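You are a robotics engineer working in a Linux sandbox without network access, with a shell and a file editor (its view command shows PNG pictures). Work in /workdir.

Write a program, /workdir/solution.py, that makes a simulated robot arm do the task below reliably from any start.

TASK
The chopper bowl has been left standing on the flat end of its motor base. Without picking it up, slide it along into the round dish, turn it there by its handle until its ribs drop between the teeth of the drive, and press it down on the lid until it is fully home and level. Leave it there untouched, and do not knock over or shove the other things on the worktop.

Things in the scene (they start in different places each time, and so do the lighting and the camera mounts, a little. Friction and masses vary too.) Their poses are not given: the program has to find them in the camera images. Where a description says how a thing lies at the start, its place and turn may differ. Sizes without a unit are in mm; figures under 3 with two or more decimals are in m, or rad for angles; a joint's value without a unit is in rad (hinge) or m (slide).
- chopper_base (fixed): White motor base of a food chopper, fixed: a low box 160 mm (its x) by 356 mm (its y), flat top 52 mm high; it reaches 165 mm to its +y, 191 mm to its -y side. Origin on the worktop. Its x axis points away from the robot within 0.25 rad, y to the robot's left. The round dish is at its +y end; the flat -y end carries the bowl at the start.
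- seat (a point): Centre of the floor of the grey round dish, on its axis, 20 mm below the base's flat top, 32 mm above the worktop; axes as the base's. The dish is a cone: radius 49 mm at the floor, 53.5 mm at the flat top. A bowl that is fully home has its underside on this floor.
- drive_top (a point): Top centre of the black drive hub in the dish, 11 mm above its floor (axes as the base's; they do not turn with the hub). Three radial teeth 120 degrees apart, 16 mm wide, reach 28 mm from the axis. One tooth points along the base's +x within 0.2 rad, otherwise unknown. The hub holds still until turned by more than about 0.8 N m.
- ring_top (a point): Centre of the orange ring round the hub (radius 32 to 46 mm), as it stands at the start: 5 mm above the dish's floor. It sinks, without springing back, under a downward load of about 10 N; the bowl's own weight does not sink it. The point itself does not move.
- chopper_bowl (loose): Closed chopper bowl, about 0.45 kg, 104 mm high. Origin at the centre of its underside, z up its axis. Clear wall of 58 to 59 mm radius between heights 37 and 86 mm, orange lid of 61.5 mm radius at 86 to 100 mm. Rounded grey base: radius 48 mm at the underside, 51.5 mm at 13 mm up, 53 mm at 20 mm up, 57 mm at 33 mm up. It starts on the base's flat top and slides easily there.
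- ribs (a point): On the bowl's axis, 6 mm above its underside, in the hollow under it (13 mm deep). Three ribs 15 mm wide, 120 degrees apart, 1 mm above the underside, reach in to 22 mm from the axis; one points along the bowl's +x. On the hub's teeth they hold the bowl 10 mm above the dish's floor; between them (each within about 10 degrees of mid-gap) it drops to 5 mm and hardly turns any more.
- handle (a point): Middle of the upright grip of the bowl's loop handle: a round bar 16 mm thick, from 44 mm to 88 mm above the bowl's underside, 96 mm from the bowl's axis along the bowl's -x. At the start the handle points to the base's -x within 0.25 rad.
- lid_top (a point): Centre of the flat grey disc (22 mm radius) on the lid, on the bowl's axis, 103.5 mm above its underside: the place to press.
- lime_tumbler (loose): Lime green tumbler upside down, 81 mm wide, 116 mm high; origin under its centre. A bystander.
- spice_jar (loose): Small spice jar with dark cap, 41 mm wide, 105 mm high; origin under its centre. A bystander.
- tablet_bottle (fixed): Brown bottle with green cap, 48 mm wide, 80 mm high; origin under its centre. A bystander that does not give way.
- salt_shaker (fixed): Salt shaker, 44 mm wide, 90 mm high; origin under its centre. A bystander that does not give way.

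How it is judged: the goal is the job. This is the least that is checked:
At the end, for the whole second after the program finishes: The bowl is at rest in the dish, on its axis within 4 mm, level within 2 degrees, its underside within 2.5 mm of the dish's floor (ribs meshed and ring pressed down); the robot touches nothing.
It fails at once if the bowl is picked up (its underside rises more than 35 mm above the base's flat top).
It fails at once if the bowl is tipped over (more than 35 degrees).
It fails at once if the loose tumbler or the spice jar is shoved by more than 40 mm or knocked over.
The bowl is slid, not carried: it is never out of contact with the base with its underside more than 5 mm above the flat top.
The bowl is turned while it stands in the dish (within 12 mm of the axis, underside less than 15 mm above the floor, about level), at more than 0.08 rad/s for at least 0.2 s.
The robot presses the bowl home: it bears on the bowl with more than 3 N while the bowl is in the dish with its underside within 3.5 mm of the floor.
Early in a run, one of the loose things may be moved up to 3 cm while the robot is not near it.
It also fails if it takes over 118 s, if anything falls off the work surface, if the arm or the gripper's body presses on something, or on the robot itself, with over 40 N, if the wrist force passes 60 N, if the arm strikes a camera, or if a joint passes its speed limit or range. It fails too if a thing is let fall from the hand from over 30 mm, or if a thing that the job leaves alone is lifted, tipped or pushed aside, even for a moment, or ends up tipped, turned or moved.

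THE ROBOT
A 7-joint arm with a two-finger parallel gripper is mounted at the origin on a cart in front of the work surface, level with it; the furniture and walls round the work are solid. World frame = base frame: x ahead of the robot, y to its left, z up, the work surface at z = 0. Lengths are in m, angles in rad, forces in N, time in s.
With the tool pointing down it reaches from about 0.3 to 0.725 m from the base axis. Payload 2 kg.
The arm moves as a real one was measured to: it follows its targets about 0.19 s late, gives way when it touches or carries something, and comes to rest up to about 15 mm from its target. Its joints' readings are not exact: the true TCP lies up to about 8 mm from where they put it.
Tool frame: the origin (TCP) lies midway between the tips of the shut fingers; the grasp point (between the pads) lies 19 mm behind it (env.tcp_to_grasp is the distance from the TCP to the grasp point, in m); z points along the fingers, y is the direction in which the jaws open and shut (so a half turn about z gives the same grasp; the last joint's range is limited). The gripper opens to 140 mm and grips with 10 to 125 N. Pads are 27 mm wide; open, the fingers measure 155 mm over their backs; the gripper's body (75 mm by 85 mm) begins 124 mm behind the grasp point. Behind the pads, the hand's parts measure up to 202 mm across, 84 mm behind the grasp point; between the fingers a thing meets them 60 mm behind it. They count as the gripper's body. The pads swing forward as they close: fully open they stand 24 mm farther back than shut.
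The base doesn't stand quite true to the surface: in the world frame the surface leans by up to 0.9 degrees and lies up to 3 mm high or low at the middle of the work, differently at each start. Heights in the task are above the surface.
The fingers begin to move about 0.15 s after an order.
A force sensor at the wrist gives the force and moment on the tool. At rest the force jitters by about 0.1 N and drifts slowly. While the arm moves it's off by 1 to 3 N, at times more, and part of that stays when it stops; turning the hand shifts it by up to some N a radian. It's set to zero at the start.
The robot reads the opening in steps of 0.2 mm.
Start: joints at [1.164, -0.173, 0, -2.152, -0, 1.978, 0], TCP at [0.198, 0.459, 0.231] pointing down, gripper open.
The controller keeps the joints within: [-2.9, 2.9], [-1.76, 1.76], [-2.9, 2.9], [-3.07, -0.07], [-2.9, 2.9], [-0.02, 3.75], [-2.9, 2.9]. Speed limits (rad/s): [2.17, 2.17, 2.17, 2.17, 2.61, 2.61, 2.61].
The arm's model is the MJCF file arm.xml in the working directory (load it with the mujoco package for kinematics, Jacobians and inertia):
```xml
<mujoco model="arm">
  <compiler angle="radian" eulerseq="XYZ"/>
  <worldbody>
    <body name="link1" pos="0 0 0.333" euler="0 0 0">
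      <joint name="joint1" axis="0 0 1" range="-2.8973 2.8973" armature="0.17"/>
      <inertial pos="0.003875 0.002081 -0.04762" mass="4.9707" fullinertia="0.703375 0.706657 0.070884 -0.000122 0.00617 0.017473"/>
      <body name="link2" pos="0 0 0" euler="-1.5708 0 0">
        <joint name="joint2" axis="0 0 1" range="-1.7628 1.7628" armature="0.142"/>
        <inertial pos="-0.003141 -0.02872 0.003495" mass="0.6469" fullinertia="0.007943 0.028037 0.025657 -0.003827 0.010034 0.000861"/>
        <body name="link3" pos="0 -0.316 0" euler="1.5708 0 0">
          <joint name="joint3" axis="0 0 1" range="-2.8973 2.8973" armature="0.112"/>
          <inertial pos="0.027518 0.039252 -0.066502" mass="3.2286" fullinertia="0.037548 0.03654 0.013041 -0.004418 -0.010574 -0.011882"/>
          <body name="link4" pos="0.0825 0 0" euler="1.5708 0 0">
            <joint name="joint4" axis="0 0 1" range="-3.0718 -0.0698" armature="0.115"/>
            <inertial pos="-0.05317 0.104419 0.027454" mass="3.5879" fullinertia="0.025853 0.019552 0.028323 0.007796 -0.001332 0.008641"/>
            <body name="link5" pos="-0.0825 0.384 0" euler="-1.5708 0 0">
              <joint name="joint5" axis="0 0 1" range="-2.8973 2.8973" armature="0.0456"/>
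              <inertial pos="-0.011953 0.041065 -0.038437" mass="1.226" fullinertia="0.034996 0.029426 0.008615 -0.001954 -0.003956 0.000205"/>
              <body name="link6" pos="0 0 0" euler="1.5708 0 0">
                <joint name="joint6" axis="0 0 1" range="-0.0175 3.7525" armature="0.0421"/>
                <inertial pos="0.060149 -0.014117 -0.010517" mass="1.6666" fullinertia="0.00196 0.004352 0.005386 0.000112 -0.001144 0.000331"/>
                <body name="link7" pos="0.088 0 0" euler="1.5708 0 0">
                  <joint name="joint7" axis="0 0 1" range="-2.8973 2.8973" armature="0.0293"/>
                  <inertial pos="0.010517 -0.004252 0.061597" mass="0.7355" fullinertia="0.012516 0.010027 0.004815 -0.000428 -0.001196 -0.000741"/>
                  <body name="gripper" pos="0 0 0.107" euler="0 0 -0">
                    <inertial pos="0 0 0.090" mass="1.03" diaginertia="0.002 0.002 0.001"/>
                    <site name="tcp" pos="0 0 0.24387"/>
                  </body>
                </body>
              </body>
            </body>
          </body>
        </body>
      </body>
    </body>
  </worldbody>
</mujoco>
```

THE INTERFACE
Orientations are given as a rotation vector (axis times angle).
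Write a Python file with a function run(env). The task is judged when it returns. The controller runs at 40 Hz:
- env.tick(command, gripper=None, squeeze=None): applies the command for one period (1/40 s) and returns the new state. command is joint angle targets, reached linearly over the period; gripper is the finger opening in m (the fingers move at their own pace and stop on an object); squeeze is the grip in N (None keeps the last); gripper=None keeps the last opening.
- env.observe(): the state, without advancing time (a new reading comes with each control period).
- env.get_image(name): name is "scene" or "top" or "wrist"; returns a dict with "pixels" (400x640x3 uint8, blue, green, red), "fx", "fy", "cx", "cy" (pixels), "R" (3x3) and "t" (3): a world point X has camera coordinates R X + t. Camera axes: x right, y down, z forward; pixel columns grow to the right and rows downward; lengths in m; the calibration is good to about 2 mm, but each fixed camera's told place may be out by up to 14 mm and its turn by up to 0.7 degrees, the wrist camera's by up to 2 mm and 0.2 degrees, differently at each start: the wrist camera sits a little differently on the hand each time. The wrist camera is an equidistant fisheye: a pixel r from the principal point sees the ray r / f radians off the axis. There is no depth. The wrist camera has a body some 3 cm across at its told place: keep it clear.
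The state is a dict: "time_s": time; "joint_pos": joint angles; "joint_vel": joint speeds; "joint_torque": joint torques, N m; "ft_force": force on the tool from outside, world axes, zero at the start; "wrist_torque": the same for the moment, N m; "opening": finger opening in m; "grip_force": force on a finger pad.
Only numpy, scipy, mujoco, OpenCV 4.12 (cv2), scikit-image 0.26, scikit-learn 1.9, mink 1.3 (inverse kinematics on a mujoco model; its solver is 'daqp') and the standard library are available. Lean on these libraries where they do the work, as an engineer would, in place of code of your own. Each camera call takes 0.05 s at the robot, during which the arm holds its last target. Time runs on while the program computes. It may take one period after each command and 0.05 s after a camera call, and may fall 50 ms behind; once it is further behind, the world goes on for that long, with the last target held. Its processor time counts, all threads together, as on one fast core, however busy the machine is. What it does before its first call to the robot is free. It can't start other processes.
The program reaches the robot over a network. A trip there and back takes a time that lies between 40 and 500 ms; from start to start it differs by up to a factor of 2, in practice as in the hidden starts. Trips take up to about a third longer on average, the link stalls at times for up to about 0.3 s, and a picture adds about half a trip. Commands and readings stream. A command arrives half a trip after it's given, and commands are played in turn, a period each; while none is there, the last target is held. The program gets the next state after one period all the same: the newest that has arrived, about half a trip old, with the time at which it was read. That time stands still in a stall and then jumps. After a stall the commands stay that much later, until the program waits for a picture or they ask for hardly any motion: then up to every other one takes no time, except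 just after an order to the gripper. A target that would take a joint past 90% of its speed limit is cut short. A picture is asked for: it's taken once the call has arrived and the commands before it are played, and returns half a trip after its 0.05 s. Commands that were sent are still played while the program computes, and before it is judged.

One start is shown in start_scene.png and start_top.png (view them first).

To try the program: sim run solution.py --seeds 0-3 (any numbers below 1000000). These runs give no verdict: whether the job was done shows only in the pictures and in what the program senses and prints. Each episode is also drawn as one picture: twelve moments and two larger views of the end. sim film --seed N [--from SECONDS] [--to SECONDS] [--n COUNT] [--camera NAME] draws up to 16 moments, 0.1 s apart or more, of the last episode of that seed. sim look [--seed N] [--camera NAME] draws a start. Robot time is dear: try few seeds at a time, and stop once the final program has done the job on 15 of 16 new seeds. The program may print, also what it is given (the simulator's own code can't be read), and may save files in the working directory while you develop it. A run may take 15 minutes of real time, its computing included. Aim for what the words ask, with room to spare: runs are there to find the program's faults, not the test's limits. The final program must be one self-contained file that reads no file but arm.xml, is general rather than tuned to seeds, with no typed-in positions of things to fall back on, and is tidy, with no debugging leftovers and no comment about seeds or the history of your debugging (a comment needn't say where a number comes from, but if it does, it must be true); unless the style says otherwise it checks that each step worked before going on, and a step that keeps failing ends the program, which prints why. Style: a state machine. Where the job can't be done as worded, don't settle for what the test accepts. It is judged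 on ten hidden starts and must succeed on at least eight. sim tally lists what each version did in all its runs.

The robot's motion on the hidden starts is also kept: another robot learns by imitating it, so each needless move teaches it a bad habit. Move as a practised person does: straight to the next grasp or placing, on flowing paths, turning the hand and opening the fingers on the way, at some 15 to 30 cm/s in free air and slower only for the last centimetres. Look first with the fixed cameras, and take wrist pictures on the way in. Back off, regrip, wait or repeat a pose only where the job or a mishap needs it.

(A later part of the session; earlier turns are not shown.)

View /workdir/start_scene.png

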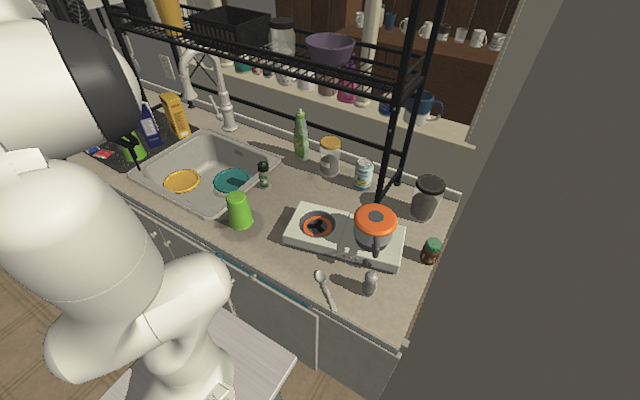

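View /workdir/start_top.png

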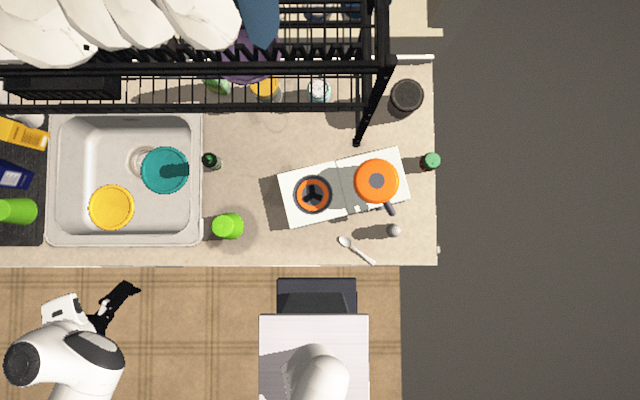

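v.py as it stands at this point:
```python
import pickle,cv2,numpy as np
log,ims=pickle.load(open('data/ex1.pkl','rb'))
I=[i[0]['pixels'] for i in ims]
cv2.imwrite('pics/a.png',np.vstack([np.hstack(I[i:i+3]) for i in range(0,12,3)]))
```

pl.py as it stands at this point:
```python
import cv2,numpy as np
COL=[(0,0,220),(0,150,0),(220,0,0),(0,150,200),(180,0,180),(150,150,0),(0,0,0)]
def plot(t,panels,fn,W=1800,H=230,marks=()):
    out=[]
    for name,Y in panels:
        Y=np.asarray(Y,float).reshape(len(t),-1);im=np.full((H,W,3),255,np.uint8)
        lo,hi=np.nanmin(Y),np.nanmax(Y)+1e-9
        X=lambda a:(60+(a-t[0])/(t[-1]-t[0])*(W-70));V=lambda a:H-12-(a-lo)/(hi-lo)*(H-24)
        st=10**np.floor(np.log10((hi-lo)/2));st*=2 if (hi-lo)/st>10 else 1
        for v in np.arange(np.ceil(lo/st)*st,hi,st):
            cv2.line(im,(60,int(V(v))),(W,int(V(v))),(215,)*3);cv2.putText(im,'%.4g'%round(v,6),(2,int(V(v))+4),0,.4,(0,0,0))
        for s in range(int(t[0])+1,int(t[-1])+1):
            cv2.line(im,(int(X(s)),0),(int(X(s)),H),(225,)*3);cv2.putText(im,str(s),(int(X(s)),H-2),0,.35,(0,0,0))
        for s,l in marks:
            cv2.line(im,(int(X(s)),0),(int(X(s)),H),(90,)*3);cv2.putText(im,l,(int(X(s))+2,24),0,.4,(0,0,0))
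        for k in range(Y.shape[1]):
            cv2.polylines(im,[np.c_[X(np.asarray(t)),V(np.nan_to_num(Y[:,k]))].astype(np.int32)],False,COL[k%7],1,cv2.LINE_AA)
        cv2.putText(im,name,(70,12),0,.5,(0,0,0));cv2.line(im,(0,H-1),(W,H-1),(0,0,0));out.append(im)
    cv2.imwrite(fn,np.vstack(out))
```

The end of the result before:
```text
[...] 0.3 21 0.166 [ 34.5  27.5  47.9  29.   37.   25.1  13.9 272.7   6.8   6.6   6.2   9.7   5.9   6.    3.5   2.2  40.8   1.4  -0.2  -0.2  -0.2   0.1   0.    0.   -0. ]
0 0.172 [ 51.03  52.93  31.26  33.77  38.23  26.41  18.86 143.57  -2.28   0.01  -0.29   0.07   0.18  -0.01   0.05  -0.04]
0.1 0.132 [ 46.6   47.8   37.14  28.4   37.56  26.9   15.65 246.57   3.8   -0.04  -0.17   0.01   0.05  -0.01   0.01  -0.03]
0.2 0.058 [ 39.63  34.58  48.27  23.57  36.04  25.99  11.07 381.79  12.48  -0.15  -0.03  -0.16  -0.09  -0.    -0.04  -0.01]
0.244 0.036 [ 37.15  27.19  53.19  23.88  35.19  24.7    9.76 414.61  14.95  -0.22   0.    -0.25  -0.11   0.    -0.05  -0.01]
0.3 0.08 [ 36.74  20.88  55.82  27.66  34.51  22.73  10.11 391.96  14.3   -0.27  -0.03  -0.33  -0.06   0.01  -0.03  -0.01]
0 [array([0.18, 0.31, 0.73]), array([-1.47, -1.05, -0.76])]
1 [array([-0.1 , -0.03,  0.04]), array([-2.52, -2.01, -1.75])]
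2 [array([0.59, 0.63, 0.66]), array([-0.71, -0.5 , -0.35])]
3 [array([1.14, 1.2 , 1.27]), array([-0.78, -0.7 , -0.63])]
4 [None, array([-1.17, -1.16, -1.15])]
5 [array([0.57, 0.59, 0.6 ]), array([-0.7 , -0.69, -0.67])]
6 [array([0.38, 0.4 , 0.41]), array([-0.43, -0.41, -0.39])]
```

```bash
cd /workdir; cat > v.py <<'E'
import pickle,cv2,numpy as np
log,ims=pickle.load(open('data/ex1.pkl','rb'))
I=[i[0]['pixels'] for i in ims]
z=lambda a:cv2.resize(a,None,fx=3,fy=3,interpolation=cv2.INTER_CUBIC)
cv2.imwrite('pics/a.png',np.vstack([np.hstack([z(I[0][80:280,90:390]),z(I[3][140:340,160:460])]),np.hstack([z(I[4][160:360,220:520]),z(I[8][60:260,140:440])])]))
E
python v.py
```

View /workdir/pics/a.png

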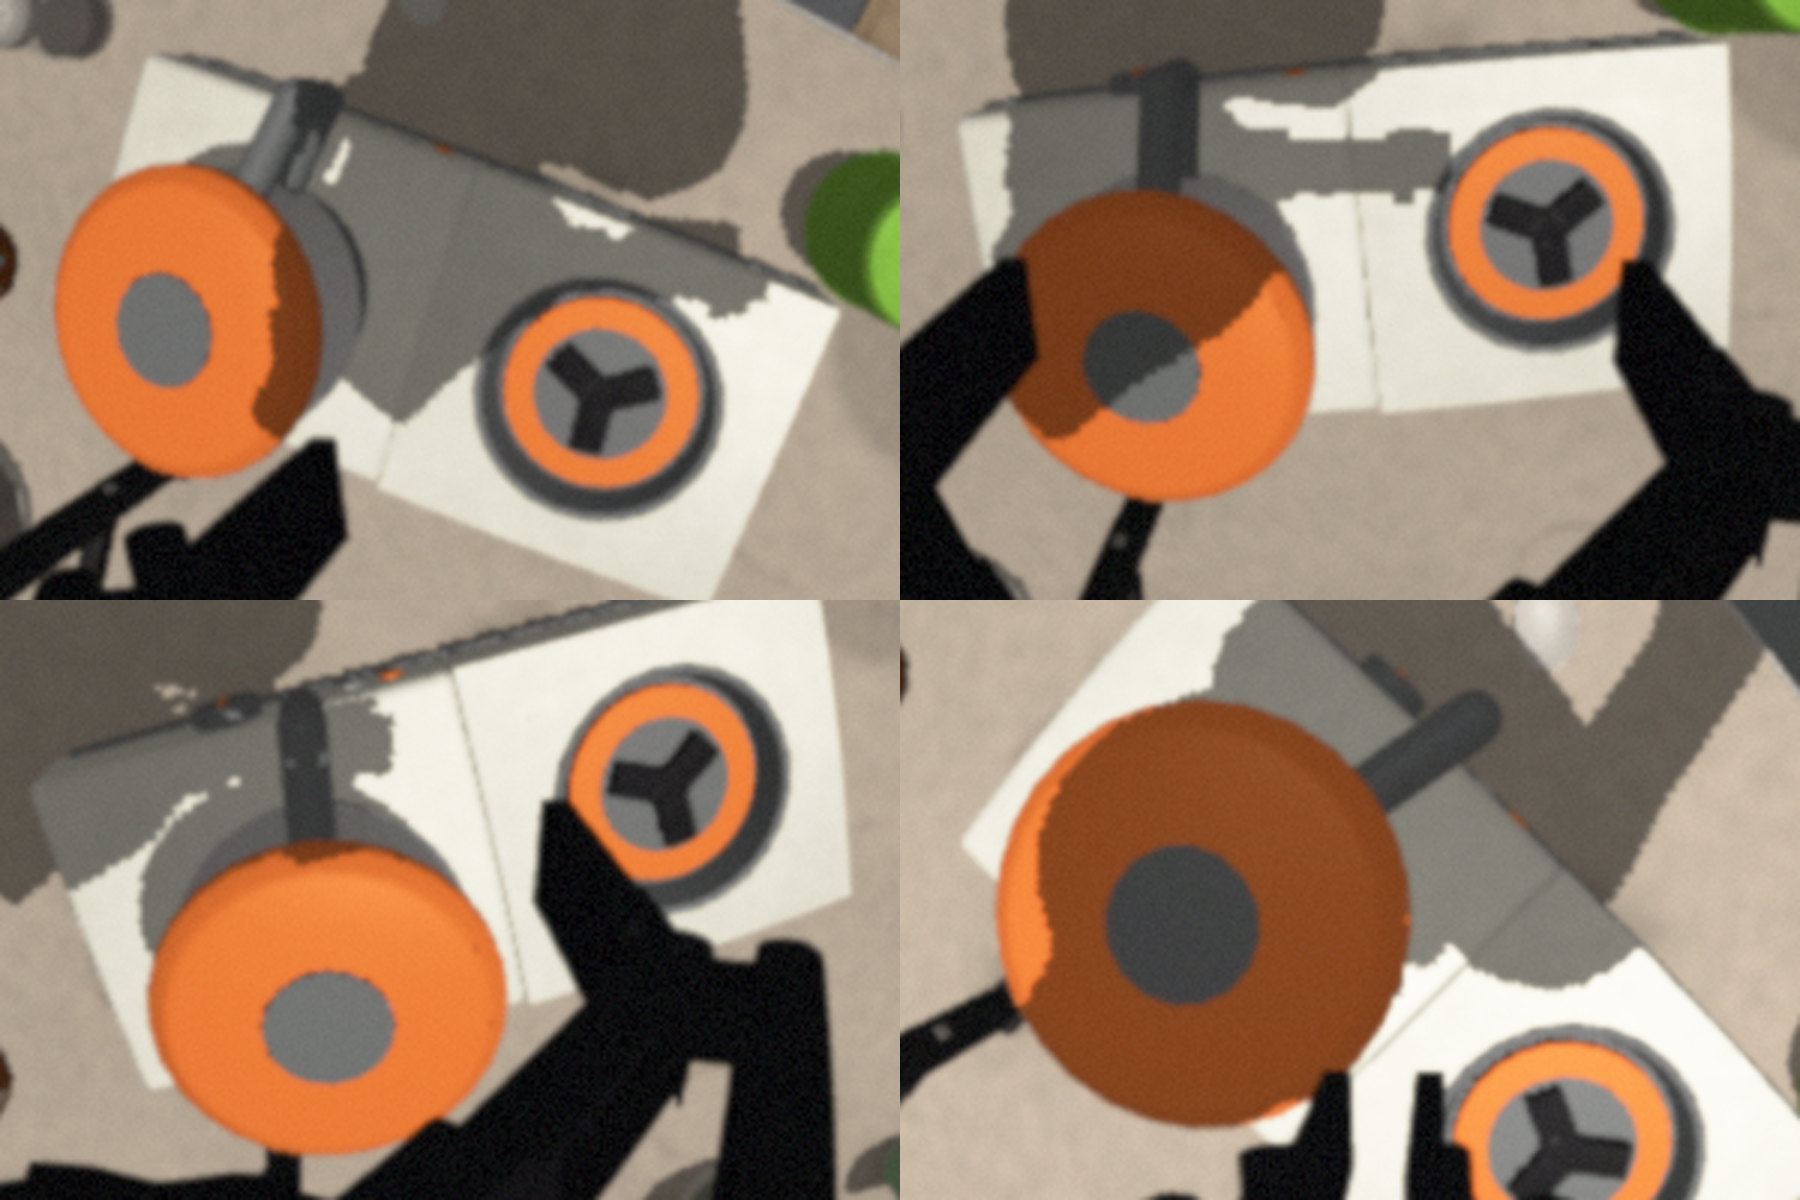

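```bash
cd /workdir; cat > vis.py <<'E'
import cv2
import numpy as np
from scipy.ndimage import gaussian_filter1d
from scipy.optimize import least_squares

FLAT_TOP = 0.052
FLOOR = 0.032
RING_TOP = FLOOR + 0.005
HUB_TOP = FLOOR + 0.011
RING_RADII = (0.032, 0.046)
LID_TOP = 0.1035
DISC_RADIUS = 0.022
LID_RADIUS = 0.0615
LID_RIM = (0.087, 0.094)
HANDLE_RADIUS = 0.096
HANDLE_MID = 0.066
HANDLE_TOP = 0.088
UP = np.array([0.0, 0.0, 1.0])


class StepFailed(Exception):
    """A step of the job did not work; the message says why."""


def heading(angle):
    """Horizontal unit vector(s) at the given angle(s) from +x."""
    angle = np.asarray(angle, float)
    return np.stack([np.cos(angle), np.sin(angle), np.zeros_like(angle)], -1)


def wrap(angle, period=2 * np.pi):
    return (angle + period / 2) % period - period / 2


# ---------------------------------------------------------------- vision

class View:
    """A calibrated picture, sampled at world points."""

    def __init__(self, shot, fisheye):
        self.fisheye = fisheye
        self.R, self.t = np.asarray(shot["R"]), np.asarray(shot["t"])
        self.origin = -self.R.T @ self.t
        self.focal = np.array([shot["fx"], shot["fy"]])
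        self.centre = np.array([shot["cx"], shot["cy"]])
        self.pixels = shot["pixels"].astype(np.float32)

    def project(self, points):
        cam = points @ self.R.T + self.t
        if self.fisheye:
            off = np.linalg.norm(cam[..., :2], axis=-1, keepdims=True) + 1e-12
            plane = cam[..., :2] / off * np.arctan2(off, cam[..., 2:])
        else:
            plane = cam[..., :2] / cam[..., 2:]
        return plane * self.focal + self.centre

    def sample(self, points):
        """Blue, green and red at a 2-D array of world points."""
        uv = self.project(points).astype(np.float32)
        return cv2.remap(self.pixels, uv, None, cv2.INTER_LINEAR)

    def onto(self, points, height):
        """The points, moved along their lines of sight to the given height."""
        rays = points - self.origin
        return self.origin + rays * ((height - self.origin[2]) / rays[..., 2:])


def is_orange(bgr):
    blue, green, red = np.moveaxis(bgr, -1, 0)
    return (red > 45) & (blue < 0.52 * red) & (green < 0.9 * red)


def is_finger(bgr):
    return bgr.max(-1) < 26


def find_annulus(view, around, reach, inner, outer, what):
    """Centre of the best orange annulus within reach of a point, at that point's height."""
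    cell = 0.002
    half = int((outer + 0.012) / cell)
    steps = cell * np.arange(-int(reach / cell) - half, int(reach / cell) + half + 1)
    grid = around + np.stack(np.meshgrid(steps, steps, [0.0], indexing="ij"), -1)[:, :, 0]
    orange = is_orange(view.sample(grid)).astype(np.float32)
    radius = cell * np.hypot(*np.mgrid[-half:half + 1, -half:half + 1])
    band = (radius > inner) & (radius < outer)
    hole = radius < inner - cell
    rim = (radius > outer + cell) & (radius <= half * cell)
    template = band / band.sum() - hole / hole.sum() - rim / rim.sum()
    score = cv2.matchTemplate(orange, template.astype(np.float32), cv2.TM_CCORR)
    i, j = np.unravel_index(score.argmax(), score.shape)
    if score[i, j] < 0.4:
        raise StepFailed(f"the {what} is not in the picture")
    return grid[i + half, j + half]


def orange_edge(view, centre, radius, orange_inside):
    """World points on the edge of the orange near a horizontal circle."""
    spokes = heading(np.linspace(0, 2 * np.pi, 120, endpoint=False))
    radii = radius + np.linspace(-0.007, 0.007, 57) * (1 if orange_inside else -1)
    colours = view.sample(centre + spokes[:, None] * radii[:, None])
    fall = -gaussian_filter1d(colours[..., 2] - colours[..., 0], 3, axis=1, order=1, mode="nearest")
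    weight = np.maximum(fall - 0.5 * fall.max(1, keepdims=True), 0) + 1e-9
    edge = weight @ radii / weight.sum(1)
    clean = (is_orange(colours[:, 4]) & ~is_orange(colours[:, -4])
             & ~is_finger(colours).any(1) & (np.abs(edge - radius) < 0.005))
    return (centre + spokes * edge[:, None])[clean]


def fit_circles(view, origin, circles, height_sigma, what):
    """Refine the origin of a thing from orange edges on its axis.

    Each circle is (radius, lowest height, highest height, orange inside); the heights
    span the wall whose outline is seen. height_sigma is the trust in the first height.
    """
    first_height = origin[2]
    for _ in range(2):
        edges = [orange_edge(view, origin + UP * (low + high) / 2, radius, inside)
                 for radius, low, high, inside in circles]
        if sum(map(len, edges)) < 50:
            raise StepFailed(f"too little of the {what} can be seen")

        def misfit(guess):
            parts = [[0.001 * (guess[2] - first_height) / height_sigma]]
            for points, (radius, low, high, _) in zip(edges, circles):
                offsets = [view.onto(points, guess[2] + h)[:, :2] - guess[:2] for h in (low, high)]
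                parts.append(np.linalg.norm(offsets, axis=-1).min(0) - radius)
            return np.concatenate(parts)

        fit = least_squares(misfit, origin, loss="cauchy", f_scale=0.0006, x_scale=0.001, max_nfev=12)
        origin = fit.x
    view.dbg=(len(fit.fun),np.median(abs(fit.fun))*1e3)
    return origin


def locate_bowl(view, around, reach, height_sigma):
    """Centre of the bowl's underside."""
    lid = find_annulus(view, around + UP * 0.1, reach, DISC_RADIUS, LID_RADIUS, "lid")
    circles = [(DISC_RADIUS, LID_TOP, LID_TOP, False), (LID_RADIUS, *LID_RIM, True)]
    return fit_circles(view, lid - UP * 0.1, circles, height_sigma, "lid")


def locate_seat(view, around, reach, height_sigma):
    """Centre of the dish's floor."""
    rise = RING_TOP - FLOOR
    ring = find_annulus(view, around + UP * rise, reach, *RING_RADII, "dish")
    circles = [(RING_RADII[0], rise, rise, False), (RING_RADII[1], rise, rise, True)]
    return fit_circles(view, ring - UP * rise, circles, height_sigma, "dish")


def tooth_angle(view, seat):
    """Direction of one of the hub's three dark teeth."""
    angles = np.linspace(0, 2 * np.pi, 120, endpoint=False)
    points = heading(angles)[:, None] * np.linspace(0.016, 0.025, 6)[:, None]
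    shade = np.log(view.sample(seat + UP * (HUB_TOP - FLOOR) + points).mean((1, 2)) + 5)
    return np.angle(-(shade * np.exp(3j * angles)).sum()) / 3


def bowl_angle(view, bowl, around, reach):
    """Direction of the bowl's +x, from the outline of the handle opposite it."""
    angles = around + np.arange(-reach, reach, 0.01)
    along, across = -heading(angles)[:, None], heading(angles + np.pi / 2)[:, None]
    spine = bowl + UP * HANDLE_TOP + along * np.linspace(0.070, 0.094, 9)[:, None]

    def shade(offset):
        return np.log(view.sample(spine + across * offset).mean(-1) + 5)

    sides = [np.median(shade(s * 0.0105) - shade(s * 0.0045), axis=1) for s in (-1, 1)]
    score = gaussian_filter1d(np.sqrt(np.maximum(sides, 0)).sum(0), 1.5)
    view.dbg=score.max()
    return angles[score.argmax()]
E
cat > tv.py <<'E'
import pickle,glob,time
from vis import *
np.set_printoptions(precision=4,suppress=True,linewidth=160)
for f in sorted(glob.glob('data/cap*.pkl')):
    v=View(pickle.load(open(f,'rb'))['top'],False);t=time.time()
    s=locate_seat(v,np.array([.5,0,FLOOR]),.3,1e-5);d1=v.dbg;b=locate_bowl(v,np.array([.5,0,FLAT_TOP]),.3,1e-5);d2=v.dbg
    print(s,b,np.round([*d1,*d2],2),np.array([np.arctan2(*(s-b)[1::-1])-np.pi/2,tooth_angle(v,s),bowl_angle(v,b,0,.8),v.dbg,time.time()-t]))
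    if 'cap0' in f: S,B=s,b
log,ims=pickle.load(open('data/ex1.pkl','rb'))
for im,_,x in ims:
    v=View(im,True);t=time.time()
    try: s=locate_seat(v,S,.04,.005);print(s,np.round(v.dbg,2),round(tooth_angle(v,s),3),end=' ')
    except StepFailed as e: print(e,end=' ')
    try: b=locate_bowl(v,B,.06,.005);print(b,np.round(v.dbg,2),round(bowl_angle(v,b,-.1,.4),3),round(v.dbg,2),s-b,round(time.time()-t,3))
    except StepFailed as e: print(e)
E
python tv.py
```

```text
[0.5524 0.0546 0.032 ] [ 0.5165 -0.1171  0.052 ] [241.     0.26 241.     0.56] [-0.206  -0.0541 -0.18    1.2464  0.0435]
[0.4952 0.1411 0.032 ] [ 0.5303 -0.0288  0.052 ] [238.     0.53 241.     1.  ] [0.2037 0.2432 0.16   0.8475 0.0396]
[0.5042 0.0761 0.032 ] [ 0.5227 -0.0873  0.052 ] [241.     0.86 241.     0.79] [0.1124 0.1703 0.02   1.3469 0.0401]
[0.566  0.0566 0.032 ] [ 0.5345 -0.1044  0.052 ] [240.     0.58 241.     0.61] [-0.193  -0.3169 -0.44    1.4572  0.0384]
[0.4893 0.1182 0.032 ] [ 0.5189 -0.032   0.052 ] [241.     0.27 241.     0.8 ] [ 0.1951  0.3157 -0.07    1.0343  0.0343]
[0.559  0.1051 0.032 ] [ 0.5382 -0.061   0.052 ] [241.     0.39 241.     0.74] [-0.1245 -0.0569  0.12    1.1704  0.0359]
[0.5055 0.074  0.0411] [241.     0.34] 0.195 [ 0.5279 -0.0893  0.0569] [238.     0.24] -0.28 1.12 [-0.0223  0.1633 -0.0158] 0.024
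[0.5058 0.0741 0.0403] [227.     0.38] 0.195 [ 0.5278 -0.0893  0.057 ] [237.     0.24] -0.28 1.12 [-0.022   0.1634 -0.0167] 0.024
[0.5037 0.0722 0.0394] [224.     0.37] 0.199 [ 0.5261 -0.0898  0.0563] [93.    0.21] -0.14 1.06 [-0.0224  0.162  -0.0169] 0.023
[0.5038 0.0722 0.0391] [233.     0.34] 0.201 [ 0.5257 -0.0897  0.0569] [218.     0.17] -0.13 1.06 [-0.0219  0.1619 -0.0178] 0.023
the dish is not in the picture [ 0.5249 -0.0891  0.0554] [233.     0.22] -0.08 1.5 [-0.0211  0.1612 -0.0163] 0.014
the dish is not in the picture [ 0.525  -0.0891  0.0554] [129.     0.23] -0.07 1.81 [-0.0212  0.1612 -0.0163] 0.013
the dish is not in the picture the lid is not in the picture
[0.5048 0.0744 0.0405] [170.     0.37] -0.095 the lid is not in the picture
the dish is not in the picture [ 0.5236 -0.0878  0.057 ] [233.     0.12] -0.08 1.43 [-0.0188  0.1622 -0.0165] 0.013
[0.504  0.0737 0.0399] [241.     0.37] 0.201 [ 0.5249 -0.0886  0.0577] [232.     0.19] -0.11 1.06 [-0.0209  0.1623 -0.0178] 0.023
the dish is not in the picture [ 0.524  -0.0871  0.059 ] [215.     0.22] -0.25 1.13 [-0.02    0.1608 -0.0191] 0.013
the dish is not in the picture [ 0.526  -0.0875  0.0579] [238.     0.23] -0.22 1.1 [-0.0219  0.1612 -0.018 ] 0.013
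```

```bash
cd /workdir; python - <<'E'
s=open('vis.py').read()
a=s.index('def bowl_angle')
s=s[:a]+'''def bowl_angle(view, bowl, around, reach):
    """Direction of the bowl's +x, from the outline of the dark handle opposite it."""
    angles = around + np.arange(-reach, reach, 0.01)
    along, across = -heading(angles)[:, None], heading(angles + np.pi / 2)[:, None]
    spine = bowl + along * np.linspace(0.072, 0.096, 9)[:, None]
    score = 0.0
    for side in (across, -across):
        # Seen from one side, the loop's lower arm makes that side's outline.
        facing = ((view.origin - spine) * side).sum(-1, keepdims=True) > HANDLE_THICKNESS / 2
        edge = spine + UP * np.where(facing, *HANDLE_ARMS) + side * HANDLE_THICKNESS / 2
        outside, inside = (view.sample(edge + side * d) for d in (0.0025, -0.0025))
        step = np.log((outside.mean(-1) + 5) / (inside.mean(-1) + 5))
        step[is_finger(inside) | is_finger(outside)] = 0
        score = score + np.sqrt(np.maximum(step, 0)).mean(1)
    score = gaussian_filter1d(score, 1.5)
    view.dbg=score.max()
    return angles[score.argmax()]
'''
s=s.replace("HANDLE_TOP = 0.088","HANDLE_ARMS = (0.044, 0.088)\nHANDLE_THICKNESS = 0.016")
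s=s.replace('''    orange = is_orange(view.sample(grid)).astype(np.float32)
''','''    colours = view.sample(grid)
    orange = (is_orange(colours) + 0.5 * is_finger(colours)).astype(np.float32)
''').replace("< 0.4:","< 0.25:")
open('vis.py','w').write(s)
E
sed -i "s/'cap0'/'cap2'/" tv.py; cat >> tv.py <<'E'
# triangulate
for fn,P,h in((locate_seat,S,.005),(locate_bowl,B,.1)):
  A=0;bb=0
  for im,_,x in ims:
    v=View(im,True)
    try: s=fn(v,P,.05,.005)+UP*h
    except StepFailed: continue
    d=s-v.origin;d/=np.linalg.norm(d);M=np.eye(3)-np.outer(d,d);A=A+M;bb=bb+M@s
  print(np.linalg.solve(A,bb)-UP*h)
out=[]
for f in sorted(glob.glob('data/cap*.pkl')):
    v=View(pickle.load(open(f,'rb'))['top'],False);b=locate_bowl(v,np.array([.5,0,FLAT_TOP]),.3,1e-5);a=bowl_angle(v,b,0,.8)
    c=v.project(b+UP*.1).astype(int);im=cv2.resize(v.pixels[c[1]-30:c[1]+50,c[0]-40:c[0]+40].astype(np.uint8),None,fx=4,fy=4,interpolation=2)
    for r in(.07,.096):
        p=(v.project(b+UP*.088-heading(a)*r)-c+[40.5,30.5])*4;cv2.circle(im,tuple(p.astype(int)),2,(0,0,255),-1)
    out.append(im)
cv2.imwrite('pics/a.png',np.hstack(out))
E
python tv.py
```

View /workdir/pics/a.png

```text
[0.5524 0.0546 0.032 ] [ 0.5165 -0.1171  0.052 ] [241.     0.26 241.     0.56] [-0.206  -0.0541 -0.16    1.285   0.0458]
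[0.4952 0.1411 0.032 ] [ 0.5303 -0.0288  0.052 ] [238.     0.53 241.     1.  ] [0.2037 0.2432 0.17   0.9547 0.0456]
[0.5042 0.0761 0.032 ] [ 0.5227 -0.0873  0.052 ] [241.     0.86 241.     0.79] [0.1124 0.1703 0.04   1.0452 0.0478]
[0.566  0.0566 0.032 ] [ 0.5345 -0.1044  0.052 ] [240.     0.58 241.     0.61] [-0.193  -0.3169 -0.44    1.282   0.0431]
[0.4893 0.1182 0.032 ] [ 0.5189 -0.032   0.052 ] [241.     0.27 241.     0.8 ] [0.1951 0.3157 0.08   1.0566 0.0395]
[0.559  0.1051 0.032 ] [ 0.5382 -0.061   0.052 ] [241.     0.39 241.     0.74] [-0.1245 -0.0569  0.13    1.2244  0.0415]
[0.5055 0.074  0.0411] [241.     0.34] 0.195 [ 0.5279 -0.0893  0.0569] [238.     0.24] -0.11 1.17 [-0.0223  0.1633 -0.0158] 0.023
[0.5059 0.0741 0.0403] [227.     0.38] 0.195 [ 0.5278 -0.0893  0.057 ] [237.     0.25] -0.11 1.17 [-0.022   0.1634 -0.0167] 0.021
[0.5037 0.0722 0.0393] [224.     0.37] 0.199 the lid is not in the picture
[0.5038 0.0722 0.0391] [233.     0.34] 0.201 [ 0.5257 -0.0897  0.0569] [218.     0.18] -0.08 1.23 [-0.0219  0.1619 -0.0178] 0.021
[0.5021 0.0724 0.0371] [214.     0.36] 0.195 [ 0.5249 -0.0891  0.0554] [233.     0.22] -0.08 1.38 [-0.0228  0.1615 -0.0183] 0.022
[0.5016 0.0718 0.0383] [241.     0.47] 0.198 [ 0.525  -0.0891  0.0554] [129.     0.23] -0.07 1.67 [-0.0234  0.1608 -0.017 ] 0.021
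[0.5013 0.0723 0.0387] [241.     0.44] 0.198 the lid is not in the picture
[0.5048 0.0744 0.0404] [172.     0.36] -0.095 the lid is not in the picture
[0.5024 0.0739 0.0382] [181.     0.59] 0.279 [ 0.5236 -0.0878  0.057 ] [233.     0.12] -0.08 1.22 [-0.0212  0.1617 -0.0188] 0.024
[0.504  0.0737 0.0399] [241.     0.37] 0.201 [ 0.5249 -0.0886  0.0577] [232.     0.19] -0.1 1.2 [-0.0209  0.1623 -0.0178] 0.022
[0.503  0.0749 0.0404] [231.     0.26] 0.217 [ 0.524  -0.0871  0.059 ] [215.     0.22] -0.06 0.71 [-0.021   0.162  -0.0186] 0.022
[0.5036 0.0747 0.0424] [160.     0.36] 0.387 [ 0.526  -0.0875  0.0579] [238.     0.23] -0.09 1.21 [-0.0224  0.1622 -0.0155] 0.021
[0.5049 0.0743 0.035 ]
[ 0.5254 -0.0886  0.0573]
```

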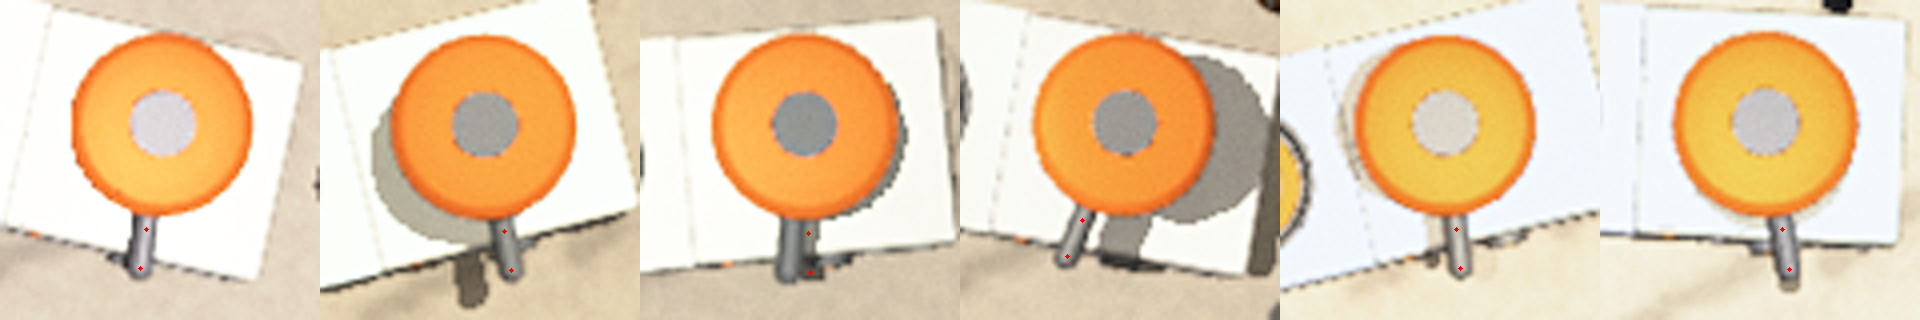

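```bash
cd /workdir; cat > an3.py <<'E'
exec(open('an2.py').read().split('from scipy.optimize')[0])
def K(q):
    j,z=jac(q);j[:3]+=np.cross(j[3:].T,-z*.24387).T
    return np.diag([40,30,50,25,35,25,10])+j.T@np.diag([400]*3+[15]*3)@j
prev=Q[0]
for im,s,x in ims:
    i=max(np.where(T<=s['time_s']-.01)[0]);q=s['joint_pos'];print((K(q)@(C[i]-q)).round(2),(q-prev).round(3));prev=q
q=ims[7][1]['joint_pos'];j,z=jac(q);Cm=j@np.linalg.solve(K(q),j.T);print(Cm*1e3)
E
python an3.py
```

```text
[-0.62 -0.15  0.76  1.38 -0.15  0.02 -0.33] [-0.975 -0.116 -0.014 -0.105 -0.    -0.011 -0.313]
[-0.62 -0.14  0.76  1.36 -0.15  0.02 -0.33] [-0. -0. -0.  0.  0. -0. -0.]
[-0.7  -0.14  0.59  1.02  0.06  0.61  0.42] [-0.218  0.02   0.    -0.     0.     0.007  0.254]
[-0.7  -0.14  0.59  1.01  0.06  0.6   0.42] [-0.  0.  0.  0. -0.  0.  0.]
[-0.82 -2.04  0.61 -0.59 -0.16  0.61 -0.34] [-0.182 -0.029  0.    -0.105  0.     0.065 -0.003]
[-0.82 -2.04  0.61 -0.58 -0.16  0.61 -0.34] [ 0. -0. -0. -0.  0.  0. -0.]
[-0.83 -0.17  0.6  -0.5  -0.17  0.61 -0.34] [ 0.     0.005  0.    -0.067  0.     0.082 -0.   ]
[ 0.58 -0.03  0.56  1.34  0.16  0.58  0.41] [ 0.357  0.057  0.011  0.046 -0.     0.015  0.342]
[-0.93 -0.   -0.27  1.32 -0.17 -0.62 -0.39] [-0.175  0.124 -0.002  0.151  0.    -0.004 -1.2  ]
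[ 0.4  -2.14  0.49 -0.53 -1.14  0.67  0.4 ] [ 0.148 -0.078  0.002 -0.032 -0.004  0.118  0.131]
[ 0.33 -0.03  0.44 -0.6  -1.14  0.67  0.4 ] [-0.     0.059 -0.    -0.119 -0.005  0.184  0.006]
[ 0.62 -1.78  0.58  1.2   0.57 -0.62  0.36] [ 0.008 -0.145  0.     0.022  0.    -0.346  0.   ]
[[ 3.1951  0.0497  0.8887  0.4356 -6.8535 -0.0587]
 [ 0.0497  2.8488  0.1306  3.8825 -0.44    0.3692]
 [ 0.8887  0.1306  1.8717  0.4428 -3.0035 -0.001 ]
 [ 0.4356  3.8825  0.4428 15.4979 -1.0459 -4.0199]
 [-6.8535 -0.44   -3.0035 -1.0459 22.5169 -0.597 ]
 [-0.0587  0.3692 -0.001  -4.0199 -0.597  42.5207]]
```

```bash
cd /workdir; cat > solution.py <<'E'
"""Seat a chopper bowl on its motor base: slide it into the dish, turn it, press it home.

The fixed top camera gives the layout and the wrist camera refines it above the handle.
One grip on the handle does the sliding and the turning; the shut fingers then press the lid.
"""
from collections import deque

import cv2
import mink
import mujoco
import numpy as np
from scipy.interpolate import BPoly
from scipy.ndimage import gaussian_filter1d
from scipy.optimize import least_squares
from scipy.spatial.transform import Rotation

# Heights above the worktop.
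FLAT_TOP = 0.052
FLOOR = 0.032
# Heights above the dish's floor.
RING_TOP = 0.005
HUB_TOP = 0.011
ON_TEETH = 0.010
RING_RADII = (0.032, 0.046)
TOOTH_PITCH = 2 * np.pi / 3
# The bowl, with heights above its underside.
BOWL_WEIGHT = 4.4
LID_TOP = 0.1035
LID_RIM = (0.087, 0.094)
LID_RADIUS = 0.0615
DISC_RADIUS = 0.022
HANDLE_RADIUS = 0.096
HANDLE_ARMS = (0.044, 0.088)
HANDLE_THICKNESS = 0.016

# The arm behaves as a joint spring plus a Cartesian spring at the flange, with dry friction.
JOINT_STIFFNESS = np.diag([40.0, 30, 50, 25, 35, 25, 10])
FLANGE_STIFFNESS = np.diag([400.0, 400, 400, 15, 15, 15])
FRICTION_LOW = np.array([-0.80, -2.05, -0.50, -0.57, -1.14, -0.62, -0.36])
FRICTION_HIGH = np.array([0.45, -0.08, 0.58, 1.30, 0.80, 0.62, 0.41])

PERIOD = 1 / 40
FREE_SPEED = 0.28
SLIDE_SPEED = 0.12
TURN_SPEED = 0.09
NEAR_SPEED = 0.04
ACCELERATION = 0.6
OPENING = 0.056
GRIP = 60.0
PRESS_FORCE = 20.0
PRESS_LEAN = 0.15           # keeps the wrist in front of the dish rack
FORCE_LIMIT = 40.0
TIME_LIMIT = 100.0
MAX_FAILURES = 3

UP = np.array([0.0, 0.0, 1.0])
REACH_CENTRE = np.array([0.5, 0.0, 0.0])
REACH_HALF_WIDTH = 0.25


class StepFailed(Exception):
    """A step of the job did not work; the message says why."""


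def heading(angle):
    """Horizontal unit vector(s) at the given angle(s) from +x."""
    angle = np.asarray(angle, float)
    return np.stack([np.cos(angle), np.sin(angle), np.zeros_like(angle)], -1)


def bearing(vector):
    return np.arctan2(vector[1], vector[0])


def apart(a, b):
    """Horizontal distance between two points."""
    return np.linalg.norm(a[:2] - b[:2])


def wrap(angle, period=2 * np.pi):
    return (angle + period / 2) % period - period / 2


# ---------------------------------------------------------------- vision

class View:
    """A calibrated picture, sampled at world points."""

    def __init__(self, env, camera):
        shot = env.get_image(camera)
        self.fisheye = camera == "wrist"
        self.R, self.t = np.asarray(shot["R"]), np.asarray(shot["t"])
        self.origin = -self.R.T @ self.t
        self.focal = np.array([shot["fx"], shot["fy"]])
        self.centre = np.array([shot["cx"], shot["cy"]])
        self.pixels = shot["pixels"].astype(np.float32)

    def project(self, points):
        cam = points @ self.R.T + self.t
        if self.fisheye:
            off = np.linalg.norm(cam[..., :2], axis=-1, keepdims=True) + 1e-12
            plane = cam[..., :2] / off * np.arctan2(off, cam[..., 2:])
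        else:
            plane = cam[..., :2] / cam[..., 2:]
        return plane * self.focal + self.centre

    def sample(self, points):
        """Blue, green and red at a 2-D array of world points."""
        uv = self.project(points).astype(np.float32)
        return cv2.remap(self.pixels, uv, None, cv2.INTER_LINEAR)

    def onto(self, points, height):
        """The points, moved along their lines of sight to the given height."""
        rays = points - self.origin
        return self.origin + rays * ((height - self.origin[2]) / rays[..., 2:])


def is_orange(bgr):
    blue, green, red = np.moveaxis(bgr, -1, 0)
    return (red > 45) & (blue < 0.52 * red) & (green < 0.9 * red)


def is_finger(bgr):
    return bgr.max(-1) < 26


def find_annulus(view, around, reach, inner, outer, what):
    """Centre of the best orange annulus within reach of a point, at that point's height."""
    cell = 0.002
    half = int((outer + 0.012) / cell)
    steps = cell * np.arange(-int(reach / cell) - half, int(reach / cell) + half + 1)
    grid = around + np.stack(np.meshgrid(steps, steps, [0.0], indexing="ij"), -1)[:, :, 0]
    colours = view.sample(grid)
    orange = (is_orange(colours) + 0.4 * is_finger(colours)).astype(np.float32)
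    radius = cell * np.hypot(*np.mgrid[-half:half + 1, -half:half + 1])
    band = (radius > inner) & (radius < outer)
    hole = radius < inner - cell
    rim = (radius > outer + cell) & (radius <= half * cell)
    template = band / band.sum() - 0.3 * hole / hole.sum() - 0.7 * rim / rim.sum()
    score = cv2.matchTemplate(orange, template.astype(np.float32), cv2.TM_CCORR)
    i, j = np.unravel_index(score.argmax(), score.shape)
    if score[i, j] < 0.25:
        raise StepFailed(f"the {what} is not in the picture")
    return grid[i + half, j + half]


def orange_edge(view, centre, radius, orange_inside):
    """World points on the edge of the orange near a horizontal circle."""
    spokes = heading(np.linspace(0, 2 * np.pi, 120, endpoint=False))
    radii = radius + np.linspace(-0.007, 0.007, 57) * (1 if orange_inside else -1)
    colours = view.sample(centre + spokes[:, None] * radii[:, None])
    fall = -gaussian_filter1d(colours[..., 2] - colours[..., 0], 3, axis=1, order=1, mode="nearest")
    weight = np.maximum(fall - 0.5 * fall.max(1, keepdims=True), 0) + 1e-9
    edge = weight @ radii / weight.sum(1)
    clean = (is_orange(colours[:, 4]) & ~is_orange(colours[:, -4])
             & ~is_finger(colours).any(1) & (np.abs(edge - radius) < 0.005))
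    return (centre + spokes * edge[:, None])[clean]


def fit_circles(view, origin, circles, height_sigma, what):
    """Refine the origin of a thing from the orange edges round its axis.

    Each circle is (radius, low, high, orange inside); low and high span the orange wall
    whose outline is seen. height_sigma is how far the given height may be out.
    """
    given_height = origin[2]

    def misfit(guess):
        parts = [[0.001 * (guess[2] - given_height) / height_sigma]]
        for points, (radius, low, high, inside) in zip(edges, circles):
            offsets = [view.onto(points, guess[2] + h)[:, :2] - guess[:2] for h in (low, high)]
            radii = np.linalg.norm(offsets, axis=-1)
            parts.append((radii.min(0) if inside else radii.max(0)) - radius)
        return np.concatenate(parts)

    for _ in range(3):
        edges = [orange_edge(view, origin + UP * (low + high) / 2, radius, inside)
                 for radius, low, high, inside in circles]
        if sum(map(len, edges)) < 30:
            raise StepFailed(f"too little of the {what} can be seen")
        fit = least_squares(misfit, origin, loss="cauchy", f_scale=0.0006, x_scale=0.001, max_nfev=10)
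        origin = fit.x
    if np.median(np.abs(fit.fun)) > 0.002:
        raise StepFailed(f"the {what}'s outline does not fit")
    return origin


def locate_bowl(view, around, reach, height_sigma=1e-5):
    """Centre of the bowl's underside."""
    lid = find_annulus(view, around + UP * LID_RIM[1], reach, DISC_RADIUS, LID_RADIUS, "lid")
    circles = [(DISC_RADIUS, LID_TOP, LID_TOP, False), (LID_RADIUS, *LID_RIM, True)]
    return fit_circles(view, lid - UP * LID_RIM[1], circles, height_sigma, "lid")


def locate_seat(view, around, reach):
    """Centre of the dish's floor, whose height is taken as given."""
    ring = find_annulus(view, around + UP * RING_TOP, reach, *RING_RADII, "dish")
    circles = [(RING_RADII[0], 0, RING_TOP, False), (RING_RADII[1], 0, RING_TOP, True)]
    return fit_circles(view, ring - UP * RING_TOP, circles, 1e-5, "dish")


def tooth_angle(view, seat):
    """Direction of the one of the hub's three dark teeth that is nearest to +x."""
    angles = np.linspace(0, 2 * np.pi, 120, endpoint=False)
    points = heading(angles)[:, None] * np.linspace(0.016, 0.025, 6)[:, None]
    shade = np.log(view.sample(seat + UP * HUB_TOP + points).mean((1, 2)) + 5)
    return np.angle(-(shade * np.exp(3j * angles)).sum()) / 3


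def handle_scores(view, bowl, angles):
    """How well the dark handle's outline fits, for each direction of the bowl's +x."""
    along, across = -heading(angles)[:, None], heading(angles + np.pi / 2)[:, None]
    spine = bowl + along * np.linspace(0.072, HANDLE_RADIUS, 9)[:, None]
    score = 0.0
    for side in (across, -across):
        # Seen from one side, the loop's lower arm makes that side's outline.
        facing = ((view.origin - spine) * side).sum(-1, keepdims=True) > HANDLE_THICKNESS / 2
        edge = spine + UP * np.where(facing, *HANDLE_ARMS) + side * HANDLE_THICKNESS / 2
        outside, inside = (view.sample(edge + side * d) for d in (0.0025, -0.0025))
        step = np.log((outside.mean(-1) + 5) / (inside.mean(-1) + 5))
        step[is_finger(inside) | is_finger(outside)] = 0
        score = score + np.sqrt(np.maximum(step, 0)).mean(1)
    return gaussian_filter1d(score, 1.5)


# ---------------------------------------------------------------- motion
# A pose is [x, y, z, yaw, lean about x, lean about y] of the TCP; no lean is straight down.

def make_pose(position, yaw, lean=(0.0, 0.0)):
    return np.r_[position, yaw, lean]


def raised(pose, height):
    return pose + np.r_[UP * height, 0, 0, 0]


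def attitude(pose):
    return Rotation.from_rotvec([*pose[4:], 0]) * Rotation.from_euler("xz", [np.pi, pose[3]])


def curve(*poses):
    """A Bezier curve from the first pose to the last, drawn towards the ones between."""
    return BPoly(np.array(poses)[:, None], [0, 1])(np.linspace(0, 1, 200))


def timed(path, speed, slow_within):
    """The path's poses, one a period, at NEAR_SPEED over the last slow_within metres."""
    steps = np.diff(path, axis=0)
    steps = np.maximum(np.linalg.norm(steps[:, :3], axis=1), 0.09 * np.linalg.norm(steps[:, 3:], axis=1)) + 1e-9
    done = np.r_[0, np.cumsum(steps)]
    left = done[-1] - done
    squared = 2 * ACCELERATION * np.minimum(done, left)
    squared = np.minimum(squared, NEAR_SPEED ** 2 + 2 * ACCELERATION * np.maximum(left - slow_within, 0))
    speeds = np.minimum(np.sqrt(squared), speed)
    times = np.r_[0, np.cumsum(2 * steps / (speeds[1:] + speeds[:-1]))]
    ticks = np.linspace(0, times[-1], int(times[-1] / PERIOD) + 2)[1:]
    return np.stack([np.interp(ticks, times, column) for column in path.T], 1)


class Arm:
    """Streams poses to the arm, offsetting the targets for joint friction and for known loads."""

    def __init__(self, env):
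        self.env = env
        self.model = mujoco.MjModel.from_xml_path("arm.xml")
        self.planned = mink.Configuration(self.model)
        self.actual = mink.Configuration(self.model)
        self.tool_task = mink.FrameTask("tcp", "site", position_cost=1.0, orientation_cost=0.5)
        self.elbow_task = mink.PostureTask(self.model, cost=0.02 * np.eye(7)[2])
        self.limits = [mink.ConfigurationLimit(self.model)]
        self.state = env.observe()
        self.planned.update(self.state["joint_pos"])
        self.elbow_task.set_target(self.state["joint_pos"])
        self.readings = deque([self.state], maxlen=60)
        self.target = self.pose()
        self.friction = np.zeros(7)
        self.wrench = np.zeros(6)
        self.opening = None

    def pose(self):
        """The pose that the joints' readings give."""
        self.actual.update(self.state["joint_pos"])
        tcp = self.actual.get_transform_frame_to_world("tcp", "site")
        x_axis, _, z_axis = tcp.rotation().as_matrix().T
        return make_pose(tcp.translation(), bearing(x_axis), np.cross(z_axis, UP)[:2])

    def recent(self, key, seconds):
        return np.array([s[key] for s in self.readings if s["time_s"] >= self.state["time_s"] - seconds])

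    def force(self):
        return self.recent("ft_force", 0.12).mean(0)

    def is_still(self):
        return np.ptp(self.recent("joint_pos", 0.12), axis=0).max() < 0.0015

    def jacobian(self, point):
        """World Jacobian of a point that moves with the hand."""
        jac = np.zeros((6, 7))
        mujoco.mj_jac(self.model, self.planned.data, jac[:3], jac[3:], point, self.model.body("gripper").id)
        return jac

    def step(self, pose, push=(0.0, 0.0, 0.0), at=None):
        """Play one period towards a pose, exerting the force `push` at the point `at`."""
        before = self.planned.q
        self.tool_task.set_target(mink.SE3.from_rotation_and_translation(
            mink.SO3.from_matrix(attitude(pose).as_matrix()), pose[:3]))
        for _ in range(2):
            change = mink.solve_ik(self.planned, [self.tool_task, self.elbow_task], 1.0, "daqp",
                                   1e-6, limits=self.limits)
            self.planned.integrate_inplace(change, 1.0)
        joints = self.planned.q
        build_up = np.clip(600 * (joints - before), -0.4, 0.4)
        self.friction = np.clip(self.friction + build_up, FRICTION_LOW, FRICTION_HIGH)
        lever = np.zeros(3) if at is None else at - pose[:3]
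        self.wrench += 0.25 * (np.r_[push, np.cross(lever, push)] - self.wrench)
        flange = self.jacobian(self.planned.data.body("gripper").xpos)
        stiffness = JOINT_STIFFNESS + flange.T @ FLANGE_STIFFNESS @ flange
        torque = self.friction + self.jacobian(pose[:3]).T @ self.wrench
        self.target = pose
        self.state = self.env.tick(joints + np.linalg.solve(stiffness, torque), self.opening, GRIP)
        self.readings.append(self.state)

    def follow(self, path, speed, slow_within=0.0):
        for pose in timed(path, speed, slow_within):
            self.step(pose)

    def hold(self, seconds, until=lambda: False, **load):
        """Stay at the target until the condition holds; False if the time ran out first."""
        for _ in range(int(seconds / PERIOD)):
            if until():
                return True
            self.step(self.target, **load)
        return until()


# ---------------------------------------------------------------- the job

class Job:
    """Each state is a method that does one step, checks it and returns the next state."""

    def __init__(self, env):
        self.env = env
        self.arm = Arm(env)

    def run(self):
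        state = self.survey
        while state:
            print(state.__name__, self.arm.state["time_s"])
            self.env.mark(state.__name__)
            state = state()

    def handle_pose(self):
        height = np.mean(HANDLE_ARMS) - self.env.tcp_to_grasp
        return make_pose(self.bowl - HANDLE_RADIUS * heading(self.yaw) + UP * height, self.yaw)

    def carrying(self, bowl, yaw):
        """The hand's pose that puts the held bowl at the given place and turn."""
        turn = Rotation.from_euler("z", yaw - self.grip[3])
        pose = make_pose(bowl, yaw, turn.apply([*self.grip[4:], 0])[:2])
        pose[:3] -= attitude(pose).apply(self.bowl_in_hand)
        return pose

    def held_bowl(self):
        pose = self.arm.pose()
        return pose[:3] + attitude(pose).apply(self.bowl_in_hand)

    def survey(self):
        top = View(self.env, "top")
        self.seat = locate_seat(top, REACH_CENTRE + UP * FLOOR, REACH_HALF_WIDTH)
        self.bowl = locate_bowl(top, REACH_CENTRE + UP * FLAT_TOP, REACH_HALF_WIDTH)
        self.tooth = tooth_angle(top, self.seat)
        self.yaws = bearing(self.seat - self.bowl) - np.pi / 2 + np.arange(-0.5, 0.5, 0.01)
        self.top_scores = handle_scores(top, self.bowl, self.yaws)
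        self.yaw = self.yaws[self.top_scores.argmax()]
        print(self.seat, self.bowl, self.tooth, self.yaw)
        return self.look

    def look(self):
        arm = self.arm
        above = raised(self.handle_pose(), 0.105)
        arm.opening = OPENING
        arm.follow(curve(arm.target, raised(above, 0.04), above), FREE_SPEED)
        arm.hold(0.2)
        wrist = View(self.env, "wrist")
        self.bowl = locate_bowl(wrist, self.bowl, 0.06, height_sigma=0.008)
        self.seat[2] = self.bowl[2] - (FLAT_TOP - FLOOR)
        self.seat = locate_seat(wrist, self.seat, 0.04)
        self.yaw = self.yaws[(handle_scores(wrist, self.bowl, self.yaws) + 0.5 * self.top_scores).argmax()]
        print(self.seat, self.bowl, tooth_angle(wrist, self.seat), self.yaw)
        return self.grasp

    def grasp(self):
        arm = self.arm
        handle = self.handle_pose()
        arm.follow(curve(arm.target, raised(handle, 0.08), raised(handle, 0.06), handle), FREE_SPEED, 0.005)
        arm.opening = 0.0
        arm.hold(2.0, lambda: arm.state["grip_force"] > 0.5 * GRIP and arm.is_still())
        print("opening", arm.state["opening"], arm.state["grip_force"], arm.pose() - handle)
        self.grip = arm.pose()
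        self.yaw = self.grip[3]
        radial = (self.bowl - self.grip[:3]) @ heading(self.yaw)
        offset = radial * heading(self.yaw) + UP * (self.bowl[2] - self.grip[2])
        self.bowl_in_hand = attitude(self.grip).inv().apply(offset)
        self.bowl = self.held_bowl()
        return self.slide

    def slide(self):
        arm = self.arm
        over = np.r_[self.seat[:2], self.bowl[2]]
        way = (over - self.bowl) / apart(over, self.bowl)
        for pose in timed(curve(make_pose(self.bowl, self.yaw), make_pose(over, self.yaw)), SLIDE_SPEED, 0.015):
            arm.step(self.carrying(pose[:3], self.yaw), push=1.5 * way - 1.0 * UP, at=pose[:3])
        inside = self.seat + UP * ON_TEETH
        for pose in timed(curve(make_pose(over, self.yaw), make_pose(inside, self.yaw)), NEAR_SPEED, 0):
            arm.step(self.carrying(pose[:3], self.yaw), push=1.0 * way - 1.5 * UP, at=pose[:3])
        arm.hold(1.5, lambda: self.held_bowl()[2] < inside[2] + 0.004 and arm.is_still(), push=-1.5 * UP, at=inside)
        print("in", self.held_bowl() - self.seat)
        self.bowl = self.held_bowl()
        return self.turn

    def turn(self):
        arm = self.arm
        gap = self.yaw + (self.tooth + TOOTH_PITCH / 2 - self.yaw) % TOOTH_PITCH
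        yaws = np.linspace(self.yaw, gap, 200)
        sink = np.interp(yaws, [gap - 0.4, gap - 0.1], [0, ON_TEETH - RING_TOP])
        path = np.array([self.carrying(self.bowl - UP * s, yaw) for s, yaw in zip(sink, yaws)])
        for pose in timed(path, TURN_SPEED, 0.01):
            arm.step(pose, push=-1.0 * UP, at=self.bowl)
        arm.hold(1.5, lambda: abs(arm.pose()[3] - gap) < 0.1 and arm.is_still(), push=-1.0 * UP, at=self.bowl)
        print("turned", self.held_bowl() - self.bowl, arm.pose()[3] - gap)
        self.yaw = gap
        return self.press

    def press(self):
        arm = self.arm
        arm.opening = 0.04
        arm.hold(0.25)
        lean = -PRESS_LEAN * heading(bearing(self.seat) + np.pi / 2)[:2]
        lid = make_pose(self.seat + UP * (RING_TOP + LID_TOP), self.yaw, lean)
        start = arm.target
        path = curve(start, raised(start, 0.07), raised(start, 0.11), raised(lid, 0.07), raised(lid, 0.03), lid)
        for pose in timed(path, 0.2, 0.01):
            if pose[2] > lid[2] + 0.01:
                arm.opening = 0.0
            arm.step(pose)
        for force in np.linspace(0, PRESS_FORCE, 30):
            arm.step(lid, push=-force * UP)
        arm.hold(2.0, lambda: arm.force()[2] > 0.75 * PRESS_FORCE and arm.is_still(), push=-PRESS_FORCE * UP)
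        print("pressed", arm.pose() - lid, arm.force())
        away = raised(lid, 0.06)
        arm.follow(curve(lid, away), FREE_SPEED)
        arm.hold(0.2)
        wrist = View(self.env, "wrist")
        print("final", locate_bowl(wrist, self.seat, 0.03, height_sigma=0.008) - self.seat)


def run(env):
    Job(env).run()
E
cat > wrap.py <<'E'

# ---- development wrapper
import pickle as _p, time as _t
np.set_printoptions(precision=4, suppress=True)
_run = run
class _Env:
    def __init__(s, e): s.e=e; s.tcp_to_grasp=e.tcp_to_grasp; s.log=[]; s.ims=[]; s.marks=[]
    def observe(s): return s.e.observe()
    def mark(s,n): s.marks.append((len(s.log),n))
    def tick(s,q,g=None,sq=None):
        r=s.e.tick(q,g,sq); s.log.append((q,r,_arm[0].target.copy())); return r
    def get_image(s,n):
        r=s.e.get_image(n); s.ims.append((n,r,len(s.log))); return r
_arm=[]
_ai=Arm.__init__
def _init(s,e): _ai(s,e); _arm.append(s)
Arm.__init__=_init
def run(env):
    e=_Env(env)
    try: _run(e)
    finally:
        n='data/r_%d.pkl'%int(abs(e.ims[0][1]['t'][0])*1e6); print(n)
        _p.dump((e.log,e.ims,e.marks),open(n,'wb'))
E
cat > show.py <<'E'
import pickle,sys,numpy as np,cv2
import solution as S
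from pl import plot
log,ims,marks=pickle.load(open(sys.argv[1],'rb'))
class E:
    def observe(s): return log[0][1]
a=S.Arm(E());P=[]
for l in log: a.state=l[1];P.append(a.pose())
P=np.array(P);G=np.array([l[2] for l in log]);t=np.arange(len(P))/40
B=lambda P:np.array([p[:3]+S.attitude(p).apply([.096,0,.047]) for p in P])*1e3
b,g=B(P),B(G)
i=[m[0] for m in marks if m[1]=='grasp'][0];s=slice(i,None)
plot(t[s],[('bowl x',np.c_[b[:,0],g[:,0]][s]),('bowl y',np.c_[b[:,1],g[:,1]][s]),('bowl z',np.clip(np.c_[b[:,2],g[:,2]],0,70)[s]),('tcp z',np.clip(np.c_[P[:,2],G[:,2]],0,.16)[s]*1e3),('lean deg',np.clip(np.c_[P[:,4:],G[:,4:]]*57.3,-3,3)[s]),('F',[l[1]['ft_force'] for l in log[s]]),('M',[l[1]['wrist_torque'] for l in log[s]]),('open,grip',[[l[1]['opening']*1e3,l[1]['grip_force']] for l in log[s]])],'pics/a.png',H=200,marks=[(m[0]/40,m[1]) for m in marks])
E
cat solution.py wrap.py > dev.py; sim run dev.py --seeds 0
```

```text
seed 0: ran (17.82 s)
  peaks (forces smoothed over 0.04 s; joint_speed as a share of its limit): {'wrist_N': 21.42, 'joint_speed': 0.43}
  printed:
    survey 0.0
    [0.5047 0.0766 0.032 ] [ 0.5227 -0.0873  0.052 ] 0.1700306047462294 0.03978430253345833
    look 0.0
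    [0.5035 0.0739 0.0356] [ 0.5252 -0.0885  0.0556] 0.2026496573800092 -0.08021569746654178
    grasp 3.3833
    opening 0.013884 56.56610288373486 [-0.0002  0.     -0.0015 -0.0001  0.0016  0.0014]
    slide 5.9583
    in [-0.0005  0.0016  0.0107]
    turn 8.7
    turned [-0.0007  0.0004 -0.0056] -0.004378077288405224
    press 11.4333
    pressed [-0.0027  0.0032 -0.0014  0.0064  0.0004  0.0066] [-1.2049  1.9623 20.2177]
    final [-0.0003  0.0011  0.0015]
    data/r_9004.pkl
seed 0 drawn, picture: /workdir/pics/film_8_0.png
1 run
```

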